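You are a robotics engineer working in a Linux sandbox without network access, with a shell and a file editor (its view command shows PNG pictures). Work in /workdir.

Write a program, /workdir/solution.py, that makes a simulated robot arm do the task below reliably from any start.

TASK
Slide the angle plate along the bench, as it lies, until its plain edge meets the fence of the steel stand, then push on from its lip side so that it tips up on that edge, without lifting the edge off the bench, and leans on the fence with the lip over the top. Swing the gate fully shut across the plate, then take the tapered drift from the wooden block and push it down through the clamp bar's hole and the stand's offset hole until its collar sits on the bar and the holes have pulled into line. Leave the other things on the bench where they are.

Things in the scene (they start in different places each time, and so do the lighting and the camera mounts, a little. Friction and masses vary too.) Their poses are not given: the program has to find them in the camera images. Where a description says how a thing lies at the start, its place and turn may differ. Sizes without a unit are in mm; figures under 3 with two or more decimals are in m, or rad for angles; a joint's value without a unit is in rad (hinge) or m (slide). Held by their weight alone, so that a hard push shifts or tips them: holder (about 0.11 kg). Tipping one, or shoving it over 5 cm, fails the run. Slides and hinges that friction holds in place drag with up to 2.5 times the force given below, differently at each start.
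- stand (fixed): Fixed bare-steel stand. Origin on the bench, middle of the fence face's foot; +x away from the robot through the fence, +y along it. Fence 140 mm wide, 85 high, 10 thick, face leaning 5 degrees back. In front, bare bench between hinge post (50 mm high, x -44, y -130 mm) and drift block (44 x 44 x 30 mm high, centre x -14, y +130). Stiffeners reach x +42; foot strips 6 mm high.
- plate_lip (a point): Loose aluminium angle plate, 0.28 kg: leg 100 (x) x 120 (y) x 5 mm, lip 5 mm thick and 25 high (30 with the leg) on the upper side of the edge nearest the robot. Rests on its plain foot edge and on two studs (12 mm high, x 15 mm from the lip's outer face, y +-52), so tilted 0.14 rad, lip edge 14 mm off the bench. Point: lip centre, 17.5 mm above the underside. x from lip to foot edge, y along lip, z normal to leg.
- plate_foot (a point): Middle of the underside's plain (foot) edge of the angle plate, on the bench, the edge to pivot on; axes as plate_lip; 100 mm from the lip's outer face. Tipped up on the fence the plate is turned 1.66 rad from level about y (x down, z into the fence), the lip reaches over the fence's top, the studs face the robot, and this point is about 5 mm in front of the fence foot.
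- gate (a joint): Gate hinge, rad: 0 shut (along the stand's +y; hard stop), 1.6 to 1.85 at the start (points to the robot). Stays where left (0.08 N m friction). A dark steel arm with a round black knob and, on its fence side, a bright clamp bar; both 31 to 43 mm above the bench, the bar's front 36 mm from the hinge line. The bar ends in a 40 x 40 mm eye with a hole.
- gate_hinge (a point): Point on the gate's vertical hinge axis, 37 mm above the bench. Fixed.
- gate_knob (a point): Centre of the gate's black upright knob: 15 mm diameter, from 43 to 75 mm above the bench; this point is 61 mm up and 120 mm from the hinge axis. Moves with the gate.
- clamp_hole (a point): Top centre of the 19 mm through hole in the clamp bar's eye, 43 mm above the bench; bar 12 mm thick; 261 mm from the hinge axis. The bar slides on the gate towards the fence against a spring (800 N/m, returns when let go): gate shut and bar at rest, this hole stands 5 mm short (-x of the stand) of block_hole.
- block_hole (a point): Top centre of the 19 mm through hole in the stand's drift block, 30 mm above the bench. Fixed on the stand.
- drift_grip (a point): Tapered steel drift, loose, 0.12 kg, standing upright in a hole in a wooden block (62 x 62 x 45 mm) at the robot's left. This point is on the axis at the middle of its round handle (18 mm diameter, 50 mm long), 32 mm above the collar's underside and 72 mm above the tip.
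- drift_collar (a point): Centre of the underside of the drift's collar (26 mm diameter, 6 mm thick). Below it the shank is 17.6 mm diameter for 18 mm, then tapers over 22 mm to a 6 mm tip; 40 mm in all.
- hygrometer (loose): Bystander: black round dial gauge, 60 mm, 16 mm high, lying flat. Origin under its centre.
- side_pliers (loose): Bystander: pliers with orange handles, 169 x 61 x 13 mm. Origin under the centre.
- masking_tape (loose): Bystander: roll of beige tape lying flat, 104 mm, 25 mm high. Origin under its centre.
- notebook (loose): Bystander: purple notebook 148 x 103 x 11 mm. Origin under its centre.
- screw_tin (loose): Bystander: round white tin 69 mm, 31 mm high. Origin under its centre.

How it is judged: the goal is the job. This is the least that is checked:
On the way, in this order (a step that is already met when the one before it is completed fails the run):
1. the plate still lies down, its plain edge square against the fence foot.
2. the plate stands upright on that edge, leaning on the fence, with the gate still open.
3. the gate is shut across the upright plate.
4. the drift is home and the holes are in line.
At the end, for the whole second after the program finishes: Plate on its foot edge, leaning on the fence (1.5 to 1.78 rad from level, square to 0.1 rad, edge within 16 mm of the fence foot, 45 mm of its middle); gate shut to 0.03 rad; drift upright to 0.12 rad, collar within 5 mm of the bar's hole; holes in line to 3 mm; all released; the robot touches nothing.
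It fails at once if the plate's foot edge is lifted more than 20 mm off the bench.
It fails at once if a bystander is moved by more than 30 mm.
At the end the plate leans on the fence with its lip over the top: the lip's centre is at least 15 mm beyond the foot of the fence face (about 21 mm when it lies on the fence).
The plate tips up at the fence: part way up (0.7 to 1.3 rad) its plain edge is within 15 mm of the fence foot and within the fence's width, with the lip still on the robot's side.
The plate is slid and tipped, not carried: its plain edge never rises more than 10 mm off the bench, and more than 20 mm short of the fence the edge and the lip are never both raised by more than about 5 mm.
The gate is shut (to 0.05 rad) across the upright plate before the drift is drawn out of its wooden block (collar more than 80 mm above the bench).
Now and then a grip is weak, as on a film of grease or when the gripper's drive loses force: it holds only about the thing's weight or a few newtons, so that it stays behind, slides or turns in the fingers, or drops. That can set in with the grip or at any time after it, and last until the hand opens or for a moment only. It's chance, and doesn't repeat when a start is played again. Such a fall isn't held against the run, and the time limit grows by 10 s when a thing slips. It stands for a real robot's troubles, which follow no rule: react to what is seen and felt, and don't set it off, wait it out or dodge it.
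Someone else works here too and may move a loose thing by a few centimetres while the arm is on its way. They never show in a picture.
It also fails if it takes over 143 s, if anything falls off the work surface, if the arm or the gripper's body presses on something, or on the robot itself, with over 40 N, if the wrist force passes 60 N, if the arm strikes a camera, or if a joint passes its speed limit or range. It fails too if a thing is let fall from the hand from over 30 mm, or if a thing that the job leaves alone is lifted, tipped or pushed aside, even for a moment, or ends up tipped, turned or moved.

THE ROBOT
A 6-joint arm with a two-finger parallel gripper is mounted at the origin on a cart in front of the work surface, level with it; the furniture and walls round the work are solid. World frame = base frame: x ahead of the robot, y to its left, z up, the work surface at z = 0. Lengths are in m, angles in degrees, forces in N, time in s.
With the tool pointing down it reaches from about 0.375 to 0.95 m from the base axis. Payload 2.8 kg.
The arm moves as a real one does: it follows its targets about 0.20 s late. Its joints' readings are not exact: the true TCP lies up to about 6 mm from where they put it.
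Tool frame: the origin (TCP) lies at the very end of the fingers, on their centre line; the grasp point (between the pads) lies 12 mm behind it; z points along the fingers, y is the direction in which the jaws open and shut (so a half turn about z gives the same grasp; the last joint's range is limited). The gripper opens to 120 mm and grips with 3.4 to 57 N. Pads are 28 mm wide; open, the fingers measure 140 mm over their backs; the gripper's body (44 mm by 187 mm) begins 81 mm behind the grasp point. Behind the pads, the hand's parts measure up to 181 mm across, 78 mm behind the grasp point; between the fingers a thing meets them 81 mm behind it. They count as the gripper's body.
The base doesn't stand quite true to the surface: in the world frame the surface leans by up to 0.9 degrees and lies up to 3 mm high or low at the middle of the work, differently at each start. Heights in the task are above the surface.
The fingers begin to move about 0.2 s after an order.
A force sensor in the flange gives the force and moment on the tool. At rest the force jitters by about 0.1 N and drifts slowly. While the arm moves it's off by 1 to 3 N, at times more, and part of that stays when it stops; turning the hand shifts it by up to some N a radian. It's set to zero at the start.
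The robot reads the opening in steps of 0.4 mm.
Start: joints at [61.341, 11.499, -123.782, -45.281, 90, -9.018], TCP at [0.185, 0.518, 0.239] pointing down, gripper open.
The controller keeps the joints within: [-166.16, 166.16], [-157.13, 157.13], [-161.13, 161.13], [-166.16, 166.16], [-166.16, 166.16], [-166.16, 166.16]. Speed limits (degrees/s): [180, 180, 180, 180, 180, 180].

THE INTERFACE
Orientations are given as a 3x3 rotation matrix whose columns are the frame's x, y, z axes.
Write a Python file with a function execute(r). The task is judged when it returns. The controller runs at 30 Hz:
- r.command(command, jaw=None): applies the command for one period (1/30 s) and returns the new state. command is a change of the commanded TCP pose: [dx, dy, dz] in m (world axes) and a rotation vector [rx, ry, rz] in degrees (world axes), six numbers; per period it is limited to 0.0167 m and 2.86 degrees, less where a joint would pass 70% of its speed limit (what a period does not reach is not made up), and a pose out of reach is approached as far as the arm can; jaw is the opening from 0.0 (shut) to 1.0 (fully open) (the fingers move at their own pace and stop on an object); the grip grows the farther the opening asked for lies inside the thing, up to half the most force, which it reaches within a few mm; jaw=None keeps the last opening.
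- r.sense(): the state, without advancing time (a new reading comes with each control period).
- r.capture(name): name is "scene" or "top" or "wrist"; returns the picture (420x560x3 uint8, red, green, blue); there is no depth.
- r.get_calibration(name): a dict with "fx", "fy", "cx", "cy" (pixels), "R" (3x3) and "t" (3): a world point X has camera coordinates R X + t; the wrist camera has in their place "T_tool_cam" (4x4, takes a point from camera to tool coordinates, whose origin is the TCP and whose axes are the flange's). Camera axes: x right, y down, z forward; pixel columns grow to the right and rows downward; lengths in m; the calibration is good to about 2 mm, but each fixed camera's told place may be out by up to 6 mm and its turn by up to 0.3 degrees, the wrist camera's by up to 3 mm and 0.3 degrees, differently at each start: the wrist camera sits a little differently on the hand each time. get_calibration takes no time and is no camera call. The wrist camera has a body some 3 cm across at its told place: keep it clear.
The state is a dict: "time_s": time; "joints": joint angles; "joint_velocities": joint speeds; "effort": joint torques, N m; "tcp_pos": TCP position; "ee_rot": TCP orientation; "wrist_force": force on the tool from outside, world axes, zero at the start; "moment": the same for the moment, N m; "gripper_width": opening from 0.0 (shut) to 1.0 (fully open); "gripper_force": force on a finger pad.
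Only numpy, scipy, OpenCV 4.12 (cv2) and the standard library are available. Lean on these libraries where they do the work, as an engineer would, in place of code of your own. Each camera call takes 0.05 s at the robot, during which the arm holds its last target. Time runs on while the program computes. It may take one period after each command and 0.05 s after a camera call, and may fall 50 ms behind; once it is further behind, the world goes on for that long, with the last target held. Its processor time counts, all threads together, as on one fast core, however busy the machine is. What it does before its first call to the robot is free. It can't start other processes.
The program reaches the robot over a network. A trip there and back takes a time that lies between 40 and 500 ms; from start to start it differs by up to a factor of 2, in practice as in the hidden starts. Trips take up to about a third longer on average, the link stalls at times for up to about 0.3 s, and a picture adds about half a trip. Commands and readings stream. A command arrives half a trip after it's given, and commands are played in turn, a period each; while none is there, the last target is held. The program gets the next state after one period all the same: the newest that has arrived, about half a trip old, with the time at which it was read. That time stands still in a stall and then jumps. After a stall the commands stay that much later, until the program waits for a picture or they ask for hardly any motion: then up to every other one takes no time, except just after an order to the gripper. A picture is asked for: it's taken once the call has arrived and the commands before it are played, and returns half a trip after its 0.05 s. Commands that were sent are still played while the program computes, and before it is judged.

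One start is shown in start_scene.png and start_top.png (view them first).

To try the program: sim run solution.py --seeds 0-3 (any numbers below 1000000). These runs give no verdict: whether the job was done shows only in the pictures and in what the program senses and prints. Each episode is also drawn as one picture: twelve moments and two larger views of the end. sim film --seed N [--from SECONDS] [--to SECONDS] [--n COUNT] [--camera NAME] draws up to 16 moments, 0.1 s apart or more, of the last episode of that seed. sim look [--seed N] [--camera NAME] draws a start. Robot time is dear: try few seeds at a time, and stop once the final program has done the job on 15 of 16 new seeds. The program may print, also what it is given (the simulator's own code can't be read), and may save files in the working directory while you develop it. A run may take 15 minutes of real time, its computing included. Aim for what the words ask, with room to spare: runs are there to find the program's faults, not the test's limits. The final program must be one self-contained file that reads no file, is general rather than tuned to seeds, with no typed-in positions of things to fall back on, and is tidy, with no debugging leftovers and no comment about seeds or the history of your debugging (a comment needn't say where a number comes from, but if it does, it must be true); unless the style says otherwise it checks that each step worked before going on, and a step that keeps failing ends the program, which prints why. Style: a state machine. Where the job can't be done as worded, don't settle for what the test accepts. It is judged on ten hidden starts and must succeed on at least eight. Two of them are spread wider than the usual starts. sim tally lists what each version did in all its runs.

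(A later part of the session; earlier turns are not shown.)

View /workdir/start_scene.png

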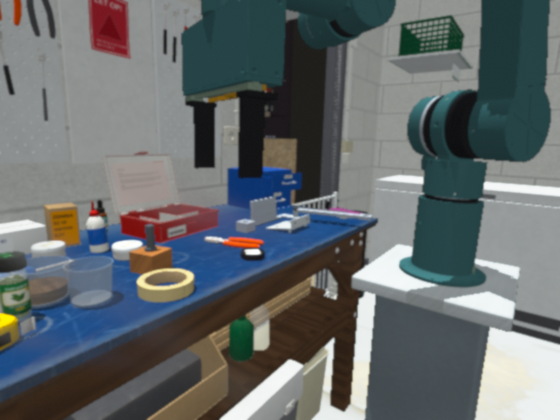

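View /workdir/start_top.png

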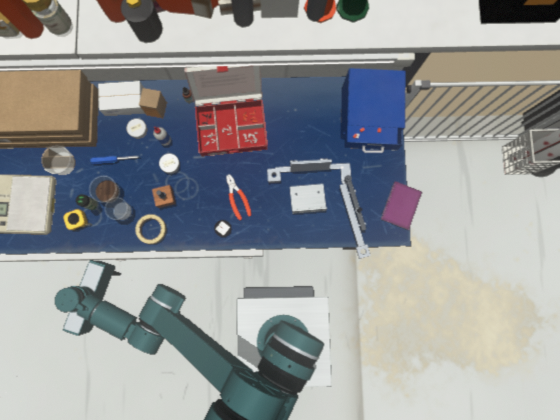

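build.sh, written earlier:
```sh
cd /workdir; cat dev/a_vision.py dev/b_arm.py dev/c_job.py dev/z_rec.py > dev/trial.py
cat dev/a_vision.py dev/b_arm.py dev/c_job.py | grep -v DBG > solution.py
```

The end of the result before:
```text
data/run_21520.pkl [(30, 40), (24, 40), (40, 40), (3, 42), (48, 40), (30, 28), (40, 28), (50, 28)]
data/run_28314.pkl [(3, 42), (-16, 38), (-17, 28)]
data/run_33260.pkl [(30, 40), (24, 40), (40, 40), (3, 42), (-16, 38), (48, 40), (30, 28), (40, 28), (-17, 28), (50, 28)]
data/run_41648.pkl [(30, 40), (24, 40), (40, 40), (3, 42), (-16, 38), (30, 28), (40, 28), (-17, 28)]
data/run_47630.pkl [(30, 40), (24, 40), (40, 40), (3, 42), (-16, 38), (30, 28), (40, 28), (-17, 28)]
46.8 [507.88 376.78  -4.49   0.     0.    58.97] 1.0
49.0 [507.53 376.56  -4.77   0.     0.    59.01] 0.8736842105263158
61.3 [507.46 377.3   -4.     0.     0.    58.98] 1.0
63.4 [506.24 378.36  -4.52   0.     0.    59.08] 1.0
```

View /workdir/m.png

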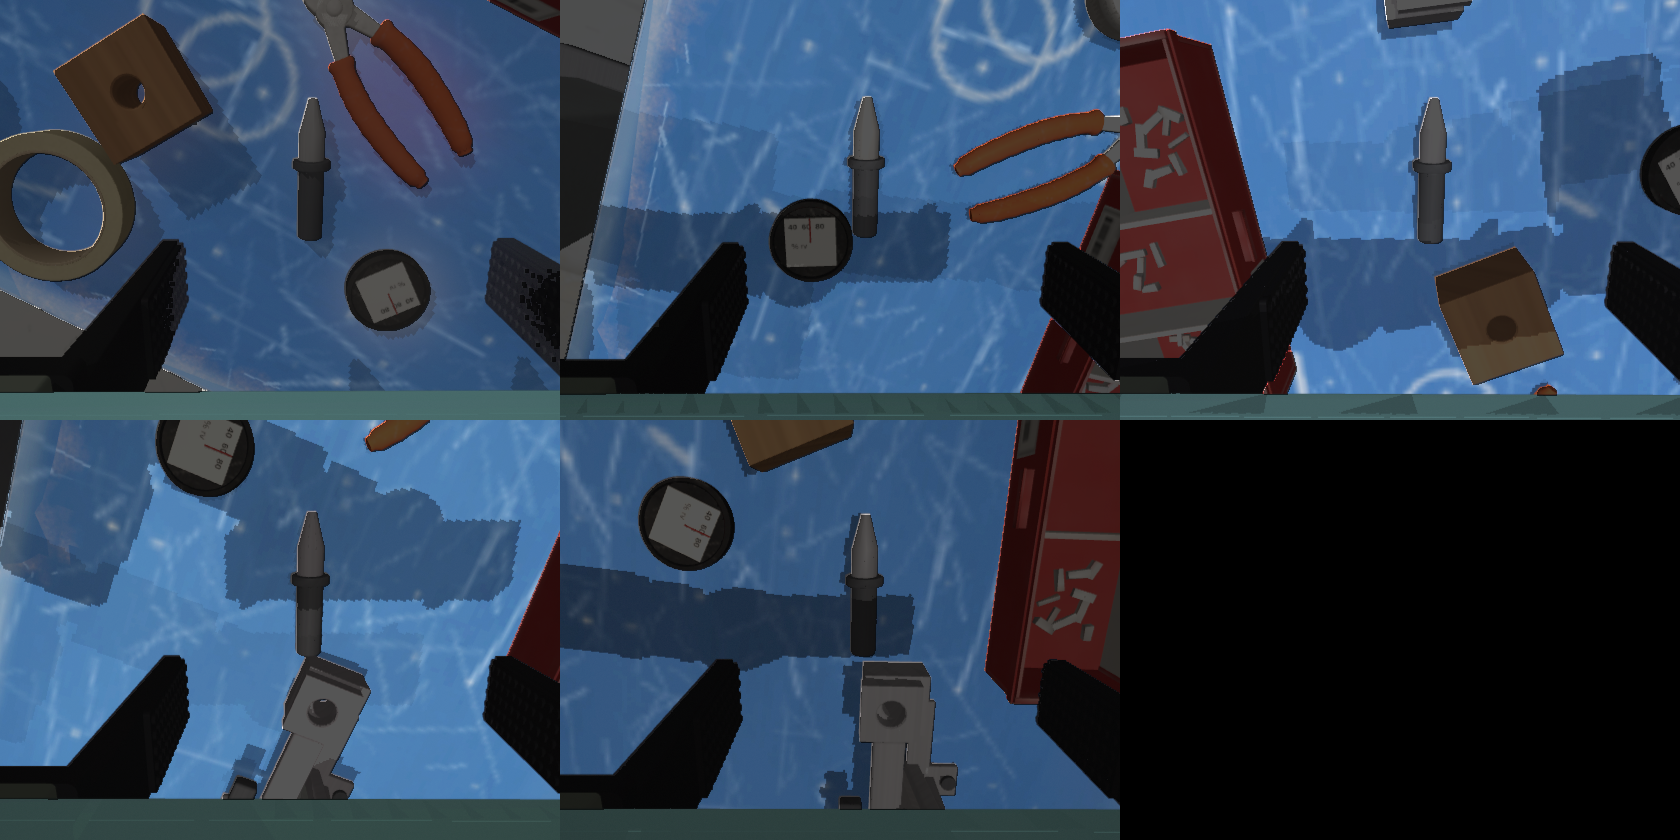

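```bash
cd /workdir && sh dev/build.sh && (cat dev/trial.py; echo "GRIPMAP=False;FRAC=[0.3]"; cat dev/drop_hook.py) > dev/trial_dropB.py; sim run dev/trial_dropB.py --seeds 114 | grep -v "  [a-z_]*$" | tail -60
```

```bash
cd /workdir && cat solution.py
```

```text
seed 114: ran (102.58 s, 0.8 s of it while the program computed)
  peaks (forces smoothed over 0.04 s; joint_speed as a share of its limit): {'wrist_N': 14.68, 'joint_speed': 0.42}
  printed:
    /workdir/data/run_28314.pkl
    DBG fingers 0.8867924528301887
       5.2 s  DBG stand 0.92 [585.3, -108.0, -0.1, -0.5, -0.4, -0.4] cam [0.1, -0.6, -1.9, 0.0, -0.0, -0.0]
       5.2 s  DBG gate 0.55 1.821
       5.2 s  DBG plate 1.00 [-72.2, 34.3, -0.3, -0.0, 0.0, 10.2]
       7.8 s  DBG plate 1.00 [-74.1, 35.4, -1.1, -0.0, 0.0, 10.3]
      18.5 s  DBG short 0.03 [-113.3, 6.2, 4.9, -179.5, 0.0, 0.6]
      19.6 s  DBG at fence 1.00 [-0.6, 6.5, -1.0, 0.0, 0.0, -0.0]
      29.5 s  DBG upright 0.97 [-5.4, 6.5, -0.6, 0.0, 95.3, -0.0]
      29.5 s  DBG gate 0.60 1.821
      45.6 s  DBG near 0.97 [0.3, 0.4, -1.1, -0.0, 0.0, -0.0]
      45.6 s  DBG gate 0.85 0.000
      49.6 s  DBG holder 1.00 [409.2, 436.8, -7.0, 0.0, 0.0, 8.8] moved 9.2
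      49.6 s  DBG standing 1.00 [-0.2, -0.1, 0.0, -1.2, 0.2, 0.0]
      52.1 s  DBG between 0.97 [-0.1, -0.1, 0.0, 0.1, 0.1, 0.0]
    drop at 0.3
      62.4 s    the drift slipped out of the fingers
      65.1 s  DBG lying 1.00 [487.8, 231.6, 0.6, 0.4, -0.2, 109.9]
      69.3 s  DBG lying 0.99 [484.5, 230.9, -3.4, 0.4, -0.3, 110.1]
      69.3 s  DBG grips [[0.003, 0.042], [-0.016, 0.038], [-0.017, 0.028]]
      87.4 s  DBG held 28.5 0.70 [0.1, -0.1, -0.5, -0.0, -2.5, 0.0]
      91.1 s  DBG light 17.6 11.6 [-2.4 -0.8  0.7]
      95.0 s  DBG seat [-0.0, -0.0, -0.0, 0.0, 0.0, 0.0]
     100.9 s  DBG near 0.90 [-0.1, -0.3, 1.2, -0.0, 0.0, -0.0]
     100.9 s  DBG final 1.00 [-1.5, 0.1, -0.6, 1.1, -1.2, -0.0]
     100.9 s  DBG bar 0.96 [3.4, 0.0, 0.0, -0.0, 0.0, -0.0]
     100.9 s  DBG upright 0.92 [-4.9, 7.1, 0.0, 0.1, 95.0, -0.1]
    Done: the plate leans on the fence, the gate is shut and the drift is home.
seed 114 drawn, picture: /workdir/pics/film_39_114.png
1 run
```

```text
"""Stand an angle plate up on a fence, shut a gate across it and pin the gate with a drift.

The top camera gives rough poses; models fitted to outlines in wrist pictures give fine ones.
The work itself is a state machine (class Job): each state acts, checks and names the next.
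Poses are 4x4 matrices in the robot's frame; lengths are in m and angles in rad.
"""
import cv2
import numpy as np
from scipy.optimize import least_squares
from scipy.spatial.transform import Rotation

MM = 1e-3
DEG = np.pi / 180
UP = np.array([0.0, 0.0, 1.0])


# ---------------------------------------------------------------- poses

def pose(xyz=(0, 0, 0), rotvec=(0, 0, 0)):
    T = np.eye(4)
    T[:3, :3] = cv2.Rodrigues(np.array(rotvec, float))[0]
    T[:3, 3] = xyz
    return T


def level(xyz, yaw):
    return pose(xyz, (0, 0, yaw))


def apply(T, points):
    return np.asarray(points, float) @ T[:3, :3].T + T[:3, 3]


def relative(frame, T):
    return np.linalg.inv(frame) @ T


def yaw_of(T):
    """Turn about z, read from the y axis so that pitch does not matter."""
    return np.arctan2(-T[0, 1], T[1, 1])


def pitch_of(T):
    return np.arctan2(-T[2, 0], T[2, 2])


def lean_of(T):
    return np.arccos(min(T[2, 2], 1))


def bearing(point):
    return np.arctan2(point[1], point[0])


def tool_down(xyz, yaw, slant=0.0):
    """Fingers pointing down; the wrist camera is on the side of `yaw`, and the fingers slant that way."""
    return level(xyz, yaw) @ pose(rotvec=(0, -slant, 0)) @ pose(rotvec=(np.pi, 0, 0))


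def blend(A, B, u):
    turn = Rotation.from_matrix(B[:3, :3] @ A[:3, :3].T).as_rotvec()
    T = pose(A[:3, 3] + u * (B[:3, 3] - A[:3, 3]), u * turn)
    T[:3, :3] = T[:3, :3] @ A[:3, :3]
    return T


def shifted(T, offset):
    return pose(offset) @ T


# ---------------------------------------------------------------- models: lists of convex parts

def box(xs, ys, zs, lean=0.0):
    """Corners of a box given in mm; `lean` shears it along x with height."""
    return np.array([(x + lean * z, y, z) for x in xs for y in ys for z in zs]) * MM


def round_part(x, y, *rings):
    """Upright solid of revolution through the given (z, radius) rings, in mm."""
    turn = np.linspace(0, 2 * np.pi, 24, endpoint=False)
    return np.array([(x + r * np.cos(a), y + r * np.sin(a), z) for z, r in rings for a in turn]) * MM


FENCE_LEAN = 5 * DEG
# Fence, drift block, foot strips, stiffeners' feet and hinge post.
STAND = [box((0, 10), (-70, 70), (0, 85), np.tan(FENCE_LEAN)),
         box((-36, 8), (108, 152), (0, 30)),
         box((0.7, 18.6), (-122, 123), (0, 6)),
         box((-44, 18.6), (-145, -112), (0, 6)),
         box((12, 41), (42.4, 67.6), (0, 6)),
         box((12, 41), (-67.6, -42.4), (0, 6)),
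         round_part(-44, -130, (0, 17.7), (6, 17.7)),
         round_part(-44, -130, (6, 9), (50, 9))]
HINGE = np.array([-44, -130, 0]) * MM
HOLE = np.array([-14, 130, 43]) * MM       # the block's hole, level with the top of the clamp bar

# The gate's origin is on the bench under its hinge: clamp bar and eye, then arm, hub and knob.
GATE = [box((14, 36), (15, 240), (31, 43)),
        box((5, 45), (240, 280), (31, 43)),
        box((-8, 8), (0, 190), (31, 43)),
        round_part(0, 0, (31, 13), (43, 13)),
        round_part(0, 120, (43, 7.5), (75, 7.5))]
CLAMP_BAR, GATE_ARM = GATE[:2], GATE[2:]
HOLE_OFFSET = 5 * MM      # of the bar's hole from the block's, with the bar at rest
KNOB_ARM, KNOB_RADIUS = 120 * MM, 7.5 * MM

# The plate's origin is the middle of its foot edge.
PLATE = [box((-100, 0), (-60, 60), (0, 5)), box((-100, -95), (-60, 60), (5, 30))]
PLATE_LENGTH, PLATE_THICKNESS, PLATE_REST = 100 * MM, 5 * MM, 0.14
LIP_CENTRE = np.array([-97.5, 0, 17.5]) * MM
PLATE_UPRIGHT = np.pi / 2 + FENCE_LEAN
STUDS = [round_part(-85, y, (-12, 2), (-9, 4.5), (0, 4.5)) for y in (-52, 52)]
LYING_PLATE = [apply(pose(rotvec=(0, PLATE_REST, 0)), part) for part in PLATE]

HOLDER = [box((-31, 31), (-31, 31), (0, 45))]
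HOLDER_HEIGHT = 45 * MM

# The drift's origin is the centre of its collar's underside; z points to the head.
# These sizes are its outline as the camera sees it, a little under the nominal ones.
DRIFT = [round_part(0, 0, (6, 8.9), (55, 8.9)),
         round_part(0, 0, (1, 12.85), (6, 12.85)),
         round_part(0, 0, (-40, 3), (-18, 8.7), (0, 8.7))]
DRIFT_TOP = DRIFT[:2]
DRIFT_IN_HOLDER = [part + HOLDER_HEIGHT * UP for part in DRIFT_TOP]
DRIFT_SHANK, HANDLE_WIDTH = 40 * MM, 18 * MM
# Fallen over, it rests on its collar and its head with the tip along +x.
DRIFT_LYING = pose((0, 0, 13.4 * MM), (0, -94.6 * DEG, 0))
LYING_DRIFT = [apply(DRIFT_LYING, part) for part in DRIFT]

MAX_OPENING, PAD_HALF_WIDTH = 120 * MM, 14 * MM


def fingers(opening):
    """Finger blades and pads in the tool frame."""
    h = opening / MM / 2
    return [part for s in (-1, 1) for part in (
        np.vstack([box((-13.5, 13.5), (s * (h + 3.6), s * (h + 9.5)), (0,)),
                   box((-14, 14), (s * (h + 3.6), s * (h + 11.6)), (-80,))]),
        box((-13, 13), (s * (h + 0.2), s * (h + 3.6)), (-48, -2.5)))]


def placed(T, parts):
    return [apply(T, part) for part in parts]


# ---------------------------------------------------------------- vision

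HAND_ROWS = 70            # the hand's body fills the bottom of a wrist picture


class View:
    """A picture with its camera model.

    `cues` maps a material to two images that are higher on it than beside it: one that
    ignores shadows, to pick an edge, and one that is linear in colour, to place it exactly.
    """

    def __init__(self, image, calibration, camera_pose, hand=None):
        c = calibration
        self.K = np.array([[c["fx"], 0, c["cx"]], [0, c["fy"], c["cy"]], [0, 0, 1]])
        self.camera = camera_pose
        self.shape = image.shape[:2]
        rgb = image.astype(np.float32)
        hsv = cv2.cvtColor(image, cv2.COLOR_RGB2HSV)
        grey = (hsv[..., 1] < 45) & (hsv[..., 2] > 90) & (hsv[..., 2] < 250)
        if grey.sum() > 300:
            white = np.median(rgb[grey], axis=0)
            rgb *= white.mean() / white
        self.rgb = rgb
        red, green, blue = cv2.split(rgb)
        value = cv2.max(cv2.max(red, green), blue)
        chroma = value - cv2.min(cv2.min(red, green), blue)
        hue = cv2.cvtColor(rgb, cv2.COLOR_RGB2HSV)[..., 0]
        wood_hue = np.clip((16 - np.abs(hue - 26)) / 9, 0, 1)
        self.cues = {"metal": (-chroma / (value + 15), -chroma),
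                     "wood": (wood_hue * chroma / (value + 100), red - blue),
                     "black": (-np.log(value + 5), -value)}
        self.bench = (blue - red) / (value + 15) > 0.15
        self.hidden = np.zeros(self.shape, np.uint8)
        if hand is not None:
            self.hidden[-HAND_ROWS:] = 1
            self.hidden |= cv2.dilate(self.mask(hand), np.ones((5, 5), np.uint8))

    def project(self, points):
        q = (points - self.camera[:3, 3]) @ self.camera[:3, :3] @ self.K.T
        return q[..., :2] / np.maximum(q[..., 2:], 0.01)

    def point_at(self, pixel, z):
        """Where a pixel's ray meets the height z."""
        ray = np.linalg.solve(self.K, [pixel[0], pixel[1], 1.0]) @ self.camera[:3, :3].T
        return self.camera[:3, 3] + ray * (z - self.camera[2, 3]) / ray[2]

    def mask(self, parts):
        mask = np.zeros(self.shape, np.uint8)
        for part in parts:
            fill_hull(mask, self.project(part))
        return mask


def fill_hull(canvas, pixels):
    cv2.fillConvexPoly(canvas, cv2.convexHull(np.int32(np.round(pixels * 16))), 1, shift=4)


def sample(image, pixels, outside=0):
    pixels = pixels.astype(np.float32)
    return cv2.remap(image, pixels[..., 0], pixels[..., 1], cv2.INTER_LINEAR,
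                     borderMode=cv2.BORDER_CONSTANT, borderValue=outside)


def outline(view, parts, others):
    """Points on the free outline of `parts`, as weights on their corners, with outward normals."""
    corners = view.project(np.vstack(parts))
    weights, normals, first = [], [], 0
    for part in parts:
        hull = first + cv2.convexHull(np.float32(corners[first:first + len(part)]),
                                      returnPoints=False).ravel()
        first += len(part)
        for a, b in zip(hull, np.roll(hull, -1)):
            side = corners[b] - corners[a]
            length = np.hypot(*side)
            u = np.arange(min(int(length / 3 + 0.7), 200)) + 0.5
            w = np.zeros((len(u), len(corners)))
            w[:, b] = u / max(len(u), 1)
            w[:, a] = 1 - w[:, b]
            weights.append(w)
            normals.append(np.tile(np.array([side[1], -side[0]]) / max(length, 1e-6), (len(u), 1)))
    weights, normals = np.vstack(weights), np.vstack(normals)
    if not len(weights):
        return weights, normals
    probes = (weights @ corners)[:, None] + normals[:, None] * np.array([-3, 2, 4])[:, None]
    covered = sample(view.mask(list(parts) + list(others)), probes[:, 1:], outside=1).any(axis=1)
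    free = ~covered & ~sample(view.hidden, probes, outside=1).any(axis=1)
    return weights[free], normals[free]


def find_edges(view, material, points, normals, reach):
    """Distance along each normal to the material's edge, and whether there is one.

    With no material, any change of colour is an edge.
    """
    steps = np.arange(-reach - 2, reach + 2.1, 0.5)
    line = points[:, None] + normals[:, None] * steps[:, None]
    if material:
        picker, placer = (sample(cue, line, np.nan) for cue in view.cues[material])
        contrast, drop = picker[:, :-6] - picker[:, 6:], -np.diff(placer, axis=1)
    else:
        colour = sample(view.rgb, line, np.nan)
        shade = np.log(colour + 10)
        contrast = np.minimum(0.4 * np.linalg.norm(shade[:, :-6] - shade[:, 6:], axis=2), 0.5)
        drop = np.linalg.norm(np.diff(colour, axis=1), axis=2)
    contrast = np.nan_to_num(contrast)[:, 1:-1]
    best = np.argmax(contrast * (1 - 0.4 * (steps[4:-4] / reach) ** 2), axis=1)
    rows = np.arange(len(points))
    near = best[:, None] + np.arange(8)
    drop = np.maximum(np.nan_to_num(drop), 0)[rows[:, None], near] ** 2 + 1e-9
    return (drop * (steps[near] + 0.25)).sum(axis=1) / drop.sum(axis=1), contrast[rows, best] > 0.13


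def fit(view, parts, guess, freedom, material="metal", others=(), reaches=(10, 5, 3, 2)):
    """Fit a model's outline to the picture.

    `freedom` is how far the guess may be out along (mm) and about (degrees) its own axes.
    Returns the pose and the share of the model's visible outline that lies on an edge.
    """
    scale = np.array(freedom, float) * ([MM] * 3 + [DEG] * 3)
    free = np.flatnonzero(scale)
    corners = np.vstack(parts)

    def pose_for(x):
        d = np.zeros(6)
        d[free] = x * scale[free]
        return guess @ pose(d[:3], d[3:])

    x, share = np.zeros(len(free)), 0.0
    for reach in reaches:
        weights, normals = outline(view, placed(pose_for(x), parts), others)
        if len(weights) < 12:
            return guess, 0.0
        points = weights @ view.project(apply(pose_for(x), corners))
        offsets, found = find_edges(view, material, points, normals, reach)
        edges = (points + normals * offsets[:, None])[found]
        weights, normals = weights[found], normals[found]

        def misses(x):
            return ((weights @ view.project(apply(pose_for(x), corners)) - edges) * normals).sum(axis=1)

        def robust(z):
            """Cauchy loss on the edges, plain squares on the pull towards the guess."""
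            rho = np.array([np.log1p(z), 1 / (1 + z), np.zeros_like(z)])
            rho[0, -len(x):], rho[1, -len(x):] = z[-len(x):], 1
            return rho

        x = least_squares(lambda x: np.r_[misses(x), x], x, loss=robust, f_scale=reach / 4,
                          max_nfev=12, ftol=1e-4).x
        share = np.count_nonzero(np.abs(misses(x)) < 1.2) / len(found)
    return pose_for(x), share


def best_fit(view, parts, guesses, *args, enough=0.88, **options):
    """The best of the fits from several guesses; one that is good `enough` ends the search."""
    best = (None, -1.0)
    for guess in guesses:
        best = max(best, fit(view, parts, guess, *args, **options), key=lambda result: result[1])
        if best[1] > enough:
            break
    return best


def search(view, parts, guesses, radius, material="metal", others=(), allowed=None, inlay=()):
    """Slide the outline of each guess up to `radius` over the picture.

    `inlay` are parts of another material that go with the model. Returns the best pose and its score.
    """
    centre = np.vstack(parts).mean(axis=0)
    anchor = apply(guesses[0], centre)
    pixel_size = np.linalg.norm(anchor - view.camera[:3, 3]) / view.K[0, 0]
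    zoom = min(1.0, pixel_size / (2 * MM))
    span, rim = int(radius * zoom / pixel_size), max(2, round(7 * MM * zoom / pixel_size))
    cue = view.cues[material][0].copy()
    unseen = (view.hidden | view.mask(others)) > 0
    cue[unseen] = np.median(cue[~unseen])
    cue = cv2.resize(cue, None, fx=zoom, fy=zoom, interpolation=cv2.INTER_AREA)
    best = (guesses[0], 0.0)
    for guess in guesses:
        shapes = [(view.project(part) + 0.5) * zoom - 0.5 for part in placed(guess, [*parts, *inlay])]
        low = np.floor(np.vstack(shapes).min(axis=0)) - rim
        size = np.int32(np.vstack(shapes).max(axis=0) - low) + rim + 1
        inside = np.zeros(size[::-1], np.uint8)
        other = inside.copy()
        for i, shape in enumerate(shapes):
            fill_hull(inside if i < len(parts) else other, shape - low)
        inside &= ~other
        beside = cv2.dilate(inside, np.ones((2 * rim + 1,) * 2, np.uint8)) - inside
        beside = beside + 4 * other
        template = np.float32(inside / inside.sum() - beside / beside.sum())
        window = cv2.warpAffine(cue, np.c_[np.eye(2), span - low], tuple(size + 2 * span),
                                flags=cv2.INTER_NEAREST, borderValue=float(np.median(cue)))
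        scores = cv2.matchTemplate(window, template, cv2.TM_CCORR)
        middle = apply(guess, centre)
        for _ in range(20):
            _, score, _, at = cv2.minMaxLoc(scores)
            if score <= best[1]:
                break
            point = view.point_at(view.project(middle) + (np.array(at) - span) / zoom, middle[2])
            if allowed is None or allowed(point):
                best = (shifted(guess, point - middle), score)
                break
            cv2.circle(scores, at, 2 * rim, 0, -1)
    return best


def candidates(view, parts, guesses, *args, allowed=None, **options):
    """Rough poses at the likeliest few separate places, the best first."""
    centre, taken = np.vstack(parts).mean(axis=0), []

    def new_place(point):
        return (allowed is None or allowed(point)) and all(np.linalg.norm(point - p) > 35 * MM for p in taken)

    for _ in range(4):
        rough, _ = search(view, parts, guesses, *args, allowed=new_place, **options)
        taken.append(apply(rough, centre))
        yield rough


def turned(T, degrees, about=(0, 0, 0)):
< truncated lines 366-832 >
....travel(self.behind_knob(first, TRAVEL_HEIGHT), 0)
        arm.move(self.behind_knob(first), speed=0.12)
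        arm.follow(lambda u: self.behind_knob(first + u * (last - first)), 1 + 2.2 * (first - last))
        arm.settle()
        arm.tare()
        forward = self.stand[:3, 0]
        arm.creep(forward, 9 * MM, 4)
        arm.move(shifted(arm.target, -forward * 10 * MM))
        arm.rise_to(TRAVEL_HEIGHT)
        self.gate_angle = 0.0
        return self.check_gate

    def check_gate(self):
        """From above the holes: is the gate shut, and where exactly is the block's hole?"""
        arm = self.arm
        arm.travel(self.over_stand(HOLE[0] - 20 * MM, HOLE[1] - 10 * MM, TRAVEL_HEIGHT), MAX_OPENING)
        view = arm.view()
        if not (self.see_hole(view) and self.see_gate(view, np.arange(0, 0.5, 0.04), self.plate_parts)):
            return self.retry(self.check_gate, "the outlines round the holes do not fit")
        if self.gate_angle > GATE_SHUT:
            return self.retry(self.shut_gate, f"the gate is still {self.gate_angle:.3f} rad open")
        return self.find_holder

    # ---- fetching the drift

    def find_holder(self):
        """Rough place of the wooden block; after a miss, from a new top picture with the arm aside."""
        if self.not_holders:
            self.arm.travel(self.over_stand(*HINGE[:2], 0.23))
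            self.top = self.arm.overhead()

        def allowed(point):
            misses = sum(np.linalg.norm(point[:2] - p[:2]) < 50 * MM for p in self.not_holders)
            return in_work_area(point) and point[1] > 0 and misses < 2

        self.holder, score = search(self.top, HOLDER, turned(WORK_MIDDLE, range(0, 90, 10)), 0.7, "wood",
                                    allowed=allowed, inlay=DRIFT_IN_HOLDER)
        if score < 0.04:
            raise Failure("no wooden block with a drift in the top picture")
        return self.aim_at_drift

    def aim_at_drift(self):
        """Look from just above the drift, and again if the block turns out to have been moved."""
        arm, before = self.arm, self.holder
        arm.rise_to(TRAVEL_HEIGHT)
        arm.travel(within_reach(tool_down(before[:3, 3] + (-15 * MM, 0, TRAVEL_HEIGHT), 0)), MAX_OPENING)
        view = arm.view()
        places = candidates(view, HOLDER, turned(before, range(0, 90, 5)), 90 * MM, "wood", inlay=DRIFT_IN_HOLDER)
        holder, share = best_fit(view, HOLDER, places, (5, 5, 2, 0, 0, 4), "wood", enough=0.6,
                                 reaches=(16, 8, 4, 2))
        if share < 0.5:
            self.not_holders.append(before[:3, 3])
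            return self.retry(self.find_holder, "that was not the wooden block")
        self.holder = level(holder[:3, 3], 0)
        if distance(holder, before) > 25 * MM:
            return self.retry(self.aim_at_drift, "the wooden block has been moved")
        if not self.see_drift_in(view, apply(self.holder, HOLDER_HEIGHT * UP), "metal"):
            return self.look_further("the drift is not in its block")
        return self.take_drift

    def see_drift_in(self, view, mouth, material):
        """Look for the drift standing in the hole whose mouth is given: right down, or stuck part way."""
        drift, share = fit(view, DRIFT_TOP, pose(mouth), (1.5, 1.5, 0, 2, 2, 0), material, reaches=(8, 4, 2))
        if share < 0.75:
            raised = pose(16 * MM * UP)
            leans = [(0, 0, 0)] + [(a * np.cos(b), a * np.sin(b), 0) for a in (0.17, 0.34)
                                   for b in np.arange(0, 6, np.pi / 3)]
            foot, leaning_share = best_fit(view, placed(raised, DRIFT_TOP), [pose(mouth, lean) for lean in leans],
                                           (1, 1, 6, 6, 6, 0), material)
            if leaning_share > share:
                drift, share = foot @ raised, leaning_share
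        self.drift = drift
        return share > 0.65

    def take_drift(self):
        """Grip the standing drift's handle from above and draw it straight up."""
        arm = self.arm
        pads = pose(PAD_CENTRE * UP)

        def grip():
            return tool_down((self.drift @ pads)[:3, 3] - (PAD_CENTRE - GRIP_HEIGHT) * UP, 0)

        beside_plate = distance(self.drift, self.plate) < 0.2
        arm.move(shifted(grip(), 60 * MM * UP), speed=0.12, opening=NARROW if beside_plate else 100 * MM)
        arm.hold(0.4 if beside_plate else 0)
        arm.move(grip(), speed=0.1)
        drift, share = fit(arm.view(), DRIFT_TOP, self.drift, (2, 2, 0, 1, 1, 0), None, reaches=(8, 4, 2))
        if share < 0.55:
            return self.lose_drift(self.drift[:3, 3], "the drift is not between the fingers")
        self.drift = drift
        held = pose((drift @ pads)[:3, 3], (0, pitch_of(drift), 0)) @ np.linalg.inv(pads)
        self.in_hand, self.insert_yaw = relative(grip(), held), 0.0
        arm.move(grip(), opening=30 * MM)
        arm.hold(0.3)
        arm.hold(0.7, opening=0)
        start = arm.target
        arm.follow(lambda u: shifted(start, (TRAVEL_HEIGHT + 10 * MM - start[2, 3]) * u * UP), 1.6)
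        arm.settle()
        if not arm.holding:
            return self.lose_drift(self.drift[:3, 3], "the drift stayed behind")
        return self.carry_drift

    def tool_for(self, height, short=0.0):
        """Tool pose that holds the drift upright with its collar `height` above the clamp bar."""
        drift = level(self.hole - self.stand[:3, 0] * short + height * UP, self.insert_yaw)
        return drift @ np.linalg.inv(self.in_hand)

    def carry_drift(self):
        """Bring the drift's tip to the mouth of the bar's hole and see how it sits in the fingers."""
        arm = self.arm
        arm.travel(self.tool_for(DRIFT_SHANK + 35 * MM, 4 * MM))
        arm.move(self.tool_for(DRIFT_SHANK + 5 * MM, 4 * MM), speed=0.06)
        view = arm.view(holding=True)
        if not arm.holding:
            return self.lose_drift(arm.emptied_at, "the drift slipped out of the fingers")
        pads = arm.tcp @ self.in_hand @ pose(PAD_CENTRE * UP)
        slips = [pads @ pose(rotvec=(0, turn * DEG, 0)) @ pose(-(PAD_CENTRE + slide * MM) * UP)
                 for turn in (0, -10, 10, -22, 22) for slide in (0, 8, 16, 24, 32)]
        shank_in_view = abs(self.in_hand[2, 2]) < 0.8
        drift, share = best_fit(view, DRIFT if shank_in_view else DRIFT_TOP, slips, (2, 0.3, 3, 0, 2, 0), None,
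                                enough=0.7 if shank_in_view else 0.78)
        if share < 0.5:
            return self.retry(self.carry_drift, "cannot make out the drift in the fingers")
        self.in_hand = relative(arm.tcp, drift)
        if lean_of(drift) > 5 * DEG:
            return self.retry(self.carry_drift, "the drift has turned in the fingers")
        return self.insert_drift

    # ---- pinning the gate

    def insert_drift(self):
        """Enter the bar's hole, cross to the block's as the taper goes in, and push the collar home."""
        arm = self.arm
        arm.tare()
        arm.move(self.tool_for(DRIFT_SHANK - 8 * MM, 3.5 * MM), speed=0.03)
        # A lighter grip lets the drift slide in the fingers rather than overload the wrist if it jams.
        light_grip = HANDLE_WIDTH - 0.7 * MM
        clear = (arm.move(self.tool_for(DRIFT_SHANK - 18 * MM), speed=0.02, opening=light_grip, limit=20)
                 and arm.move(self.tool_for(3.5 * MM), speed=0.02, limit=20))
        arm.settle()
        if clear and arm.holding:
            arm.creep(-UP, 16 * MM, 9)
        arm.hold(0.3)
        arm.hold(0.7, opening=NARROW)
        arm.move(arm.target @ pose(-50 * MM * UP), speed=0.12)
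        arm.rise_to(TRAVEL_HEIGHT)
        return self.check_job

    def check_job(self):
        """Look from beside the hole, so that a drift standing proud would show."""
        arm = self.arm
        arm.travel(self.over_stand(-45 * MM, 40 * MM, 0.17), MAX_OPENING)
        view = arm.view()
        if not self.see_hole(view, others=placed(pose(self.hole), DRIFT)):
            return self.retry(self.check_job, "the outlines round the holes do not fit")
        seated = self.stand @ pose(HOLE)
        drift, share = fit(view, DRIFT_TOP, seated, (1.5, 0.3, 4, 3, 3, 0), None, reaches=(8, 4, 2))
        if share < 0.6 or drift[2, 3] - seated[2, 3] > 3.5 * MM or lean_of(relative(seated, drift)) > 0.1:
            return self.lose_drift(self.hole, "the drift is not home")
        shut = self.stand @ level(HINGE, 0)
        others = placed(self.stand, STAND) + placed(shut, GATE_ARM) + placed(drift, DRIFT)
        bar, share = fit(view, CLAMP_BAR, shut @ pose((HOLE_OFFSET / 2, 0, 0)), (3, 0, 0, 0, 0, 0),
                         others=others + self.plate_parts)
        if share < 0.5 or relative(shut, bar)[0, 3] < HOLE_OFFSET - 3 * MM:
            return self.retry(self.check_job, "the holes are not seen to be in line")
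        if not (self.see_upright_plate(view, others + placed(bar, CLAMP_BAR)) and self.plate_leans_on_fence()):
            return self.retry(self.check_job, "the plate is not seen leaning on the fence")
        return None

    # ---- a drift that got away

    def lose_drift(self, point, complaint):
        """Clear the hand away and plan where to look for a drift last known at `point`, nearest first."""
        self.arm.hold(0.4, opening=NARROW)
        self.arm.rise_to(TRAVEL_HEIGHT, speed=0.15)
        places = [(distance(self.holder, pose(point)), self.aim_at_drift),
                  (distance(pose(self.hole), pose(point)), self.look_in_clamp),
                  (35 * MM, self.search_bench)]
        self.bench_spots = [np.array([point[0] + dx, point[1] + dy, self.stand[2, 3]])
                            for dx, dy in ((0, 0), (0.14, 0), (-0.04, -0.2), (-0.04, 0.2))]
        self.looks = [state for _, state in sorted(places, key=lambda place: place[0])]
        self.looks += [self.search_bench] * (len(self.bench_spots) - 1)
        return self.look_further(complaint)

    def look_further(self, complaint):
        if not self.looks:
            raise Failure(f"the drift is nowhere to be seen; the last problem: {complaint}")
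        return self.retry(self.looks.pop(0), complaint)

    def look_in_clamp(self):
        self.arm.travel(tool_down(self.hole + (-15 * MM, 0, 0.1), 0), MAX_OPENING)
        if not self.see_drift_in(self.arm.view(), self.hole, None):
            return self.look_further("the drift is not in the clamp's hole")
        return self.take_drift

    def search_bench(self):
        spot = self.bench_spots.pop(0)
        self.arm.travel(within_reach(tool_down(spot + (-30 * MM, 0, 0.28), 0)), MAX_OPENING)
        if not self.see_lying_drift(self.arm.view(), level(spot, 0), 0.3):
            return self.look_further("the drift is not on this part of the bench")
        return self.pick_up_drift

    def see_lying_drift(self, view, guess, radius):
        others = self.fixtures + self.plate_parts
        places = candidates(view, LYING_DRIFT, turned(guess, range(0, 360, 8)), radius, others=others,
                            allowed=in_work_area)
        guesses = (way for place in places for way in turned(place, (0, 180), about=(-12 * MM, 0, 0)))
        self.drift, share = best_fit(view, LYING_DRIFT, guesses, (6, 6, 3, 0, 2, 6), enough=0.85, others=others,
                                     reaches=(12, 6, 3, 2))
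        return share > 0.6

    def across_drift(self, along, height):
        """Tool pose with the jaws across the lying drift, `along` from the collar towards the head."""
        point = apply(self.drift, (-along, 0, 0)) + height * UP
        wanted = twist(tool_down(point, yaw_of(self.drift)))
        return tool_down(point, arm_heading(point) + np.clip(wanted, -MAX_TWIST, MAX_TWIST))

    def room_to_grip(self, view, along, opening):
        """Only bare bench lies where the fingers would land and close, and the hand clears the plate."""
        landing = self.across_drift(along, 0)
        lip = apply(relative(landing, self.plate), np.linspace((-0.1, -0.06, 0), (-0.1, 0.06, 0), 13))
        if (np.abs(lip[:, :2]) < HAND_HALF_SIZE).all(axis=1).any():
            return False
        side = (opening / 2 + FINGER_BACK) / MM + 4
        swept = view.mask(placed(landing, [box((-18, 18), (-side, side), (0,))]))
        drift = cv2.dilate(view.mask(placed(self.drift, LYING_DRIFT)), np.ones((7, 7), np.uint8))
        things = cv2.morphologyEx(np.uint8(~view.bench), cv2.MORPH_OPEN, np.ones((4, 4), np.uint8))
        return not (swept & things & ~drift).any()

    def pick_up_drift(self):
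        """Pick the lying drift up and lay it where the plate was, its tip to the robot's left."""
        arm = self.arm
        arm.travel(within_reach(self.across_drift(30 * MM, TRAVEL_HEIGHT)), MAX_OPENING)
        view = arm.view()
        if not self.see_lying_drift(view, self.drift, 80 * MM):
            return self.look_further("lost sight of the fallen drift")
        grips = [grip for grip in LYING_GRIPS if self.room_to_grip(view, *grip)]
        if not grips:
            raise Failure("the fallen drift lies too close to something else to be gripped")
        along, opening = grips[0]
        arm.move(self.across_drift(along, 110 * MM), opening=opening)
        arm.move(self.across_drift(along, 40 * MM), speed=0.15)
        arm.move(self.across_drift(along, 4 * MM), speed=0.05)
        arm.hold(0.25)
        arm.hold(0.8, opening=0)
        arm.rise_to(TRAVEL_HEIGHT, speed=0.15)
        spot = apply(self.stand, (-155 * MM, 35 * MM, 0))
        self.drift = level(spot, bearing(spot) + 100 * DEG)
        arm.travel(self.across_drift(along, 115 * MM))
        arm.move(self.across_drift(along, 30 * MM), speed=0.15)
        arm.settle()
        if not arm.holding:
            return self.lose_drift(arm.emptied_at, "the lying drift slipped out of the fingers")
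        arm.move(self.across_drift(along, 7 * MM), speed=0.04)
        return self.regrip_aslant

    def regrip_aslant(self):
        """Let the drift lie between the fingers and take it aslant, so that the hand can turn it upright."""
        arm = self.arm
        grip = tool_down(apply(self.drift, (-27 * MM, 0, 10 * MM)), yaw_of(self.drift), slant=32 * DEG)
        arm.hold(0.2)
        arm.hold(0.5, opening=38 * MM)
        arm.move(shifted(arm.target, 7 * MM * UP))
        arm.move(shifted(grip, 6 * MM * UP))
        arm.move(grip, speed=0.015)
        arm.hold(0.2)
        arm.hold(0.8, opening=0)
        self.in_hand = relative(grip, self.drift @ DRIFT_LYING)
        self.insert_yaw = bearing(self.hole) + 82 * DEG
        arm.rise_to(TRAVEL_HEIGHT, speed=0.15)
        if not arm.holding:
            return self.lose_drift(self.drift[:3, 3], "the slanted grip did not take the drift")
        return self.carry_drift


def execute(r):
    cv2.setNumThreads(1)
    try:
        Job(r).run()
        print("Done: the plate leans on the fence, the gate is shut and the drift is home.")
    except Failure as failure:
        print(f"Gave up: {failure}")
```

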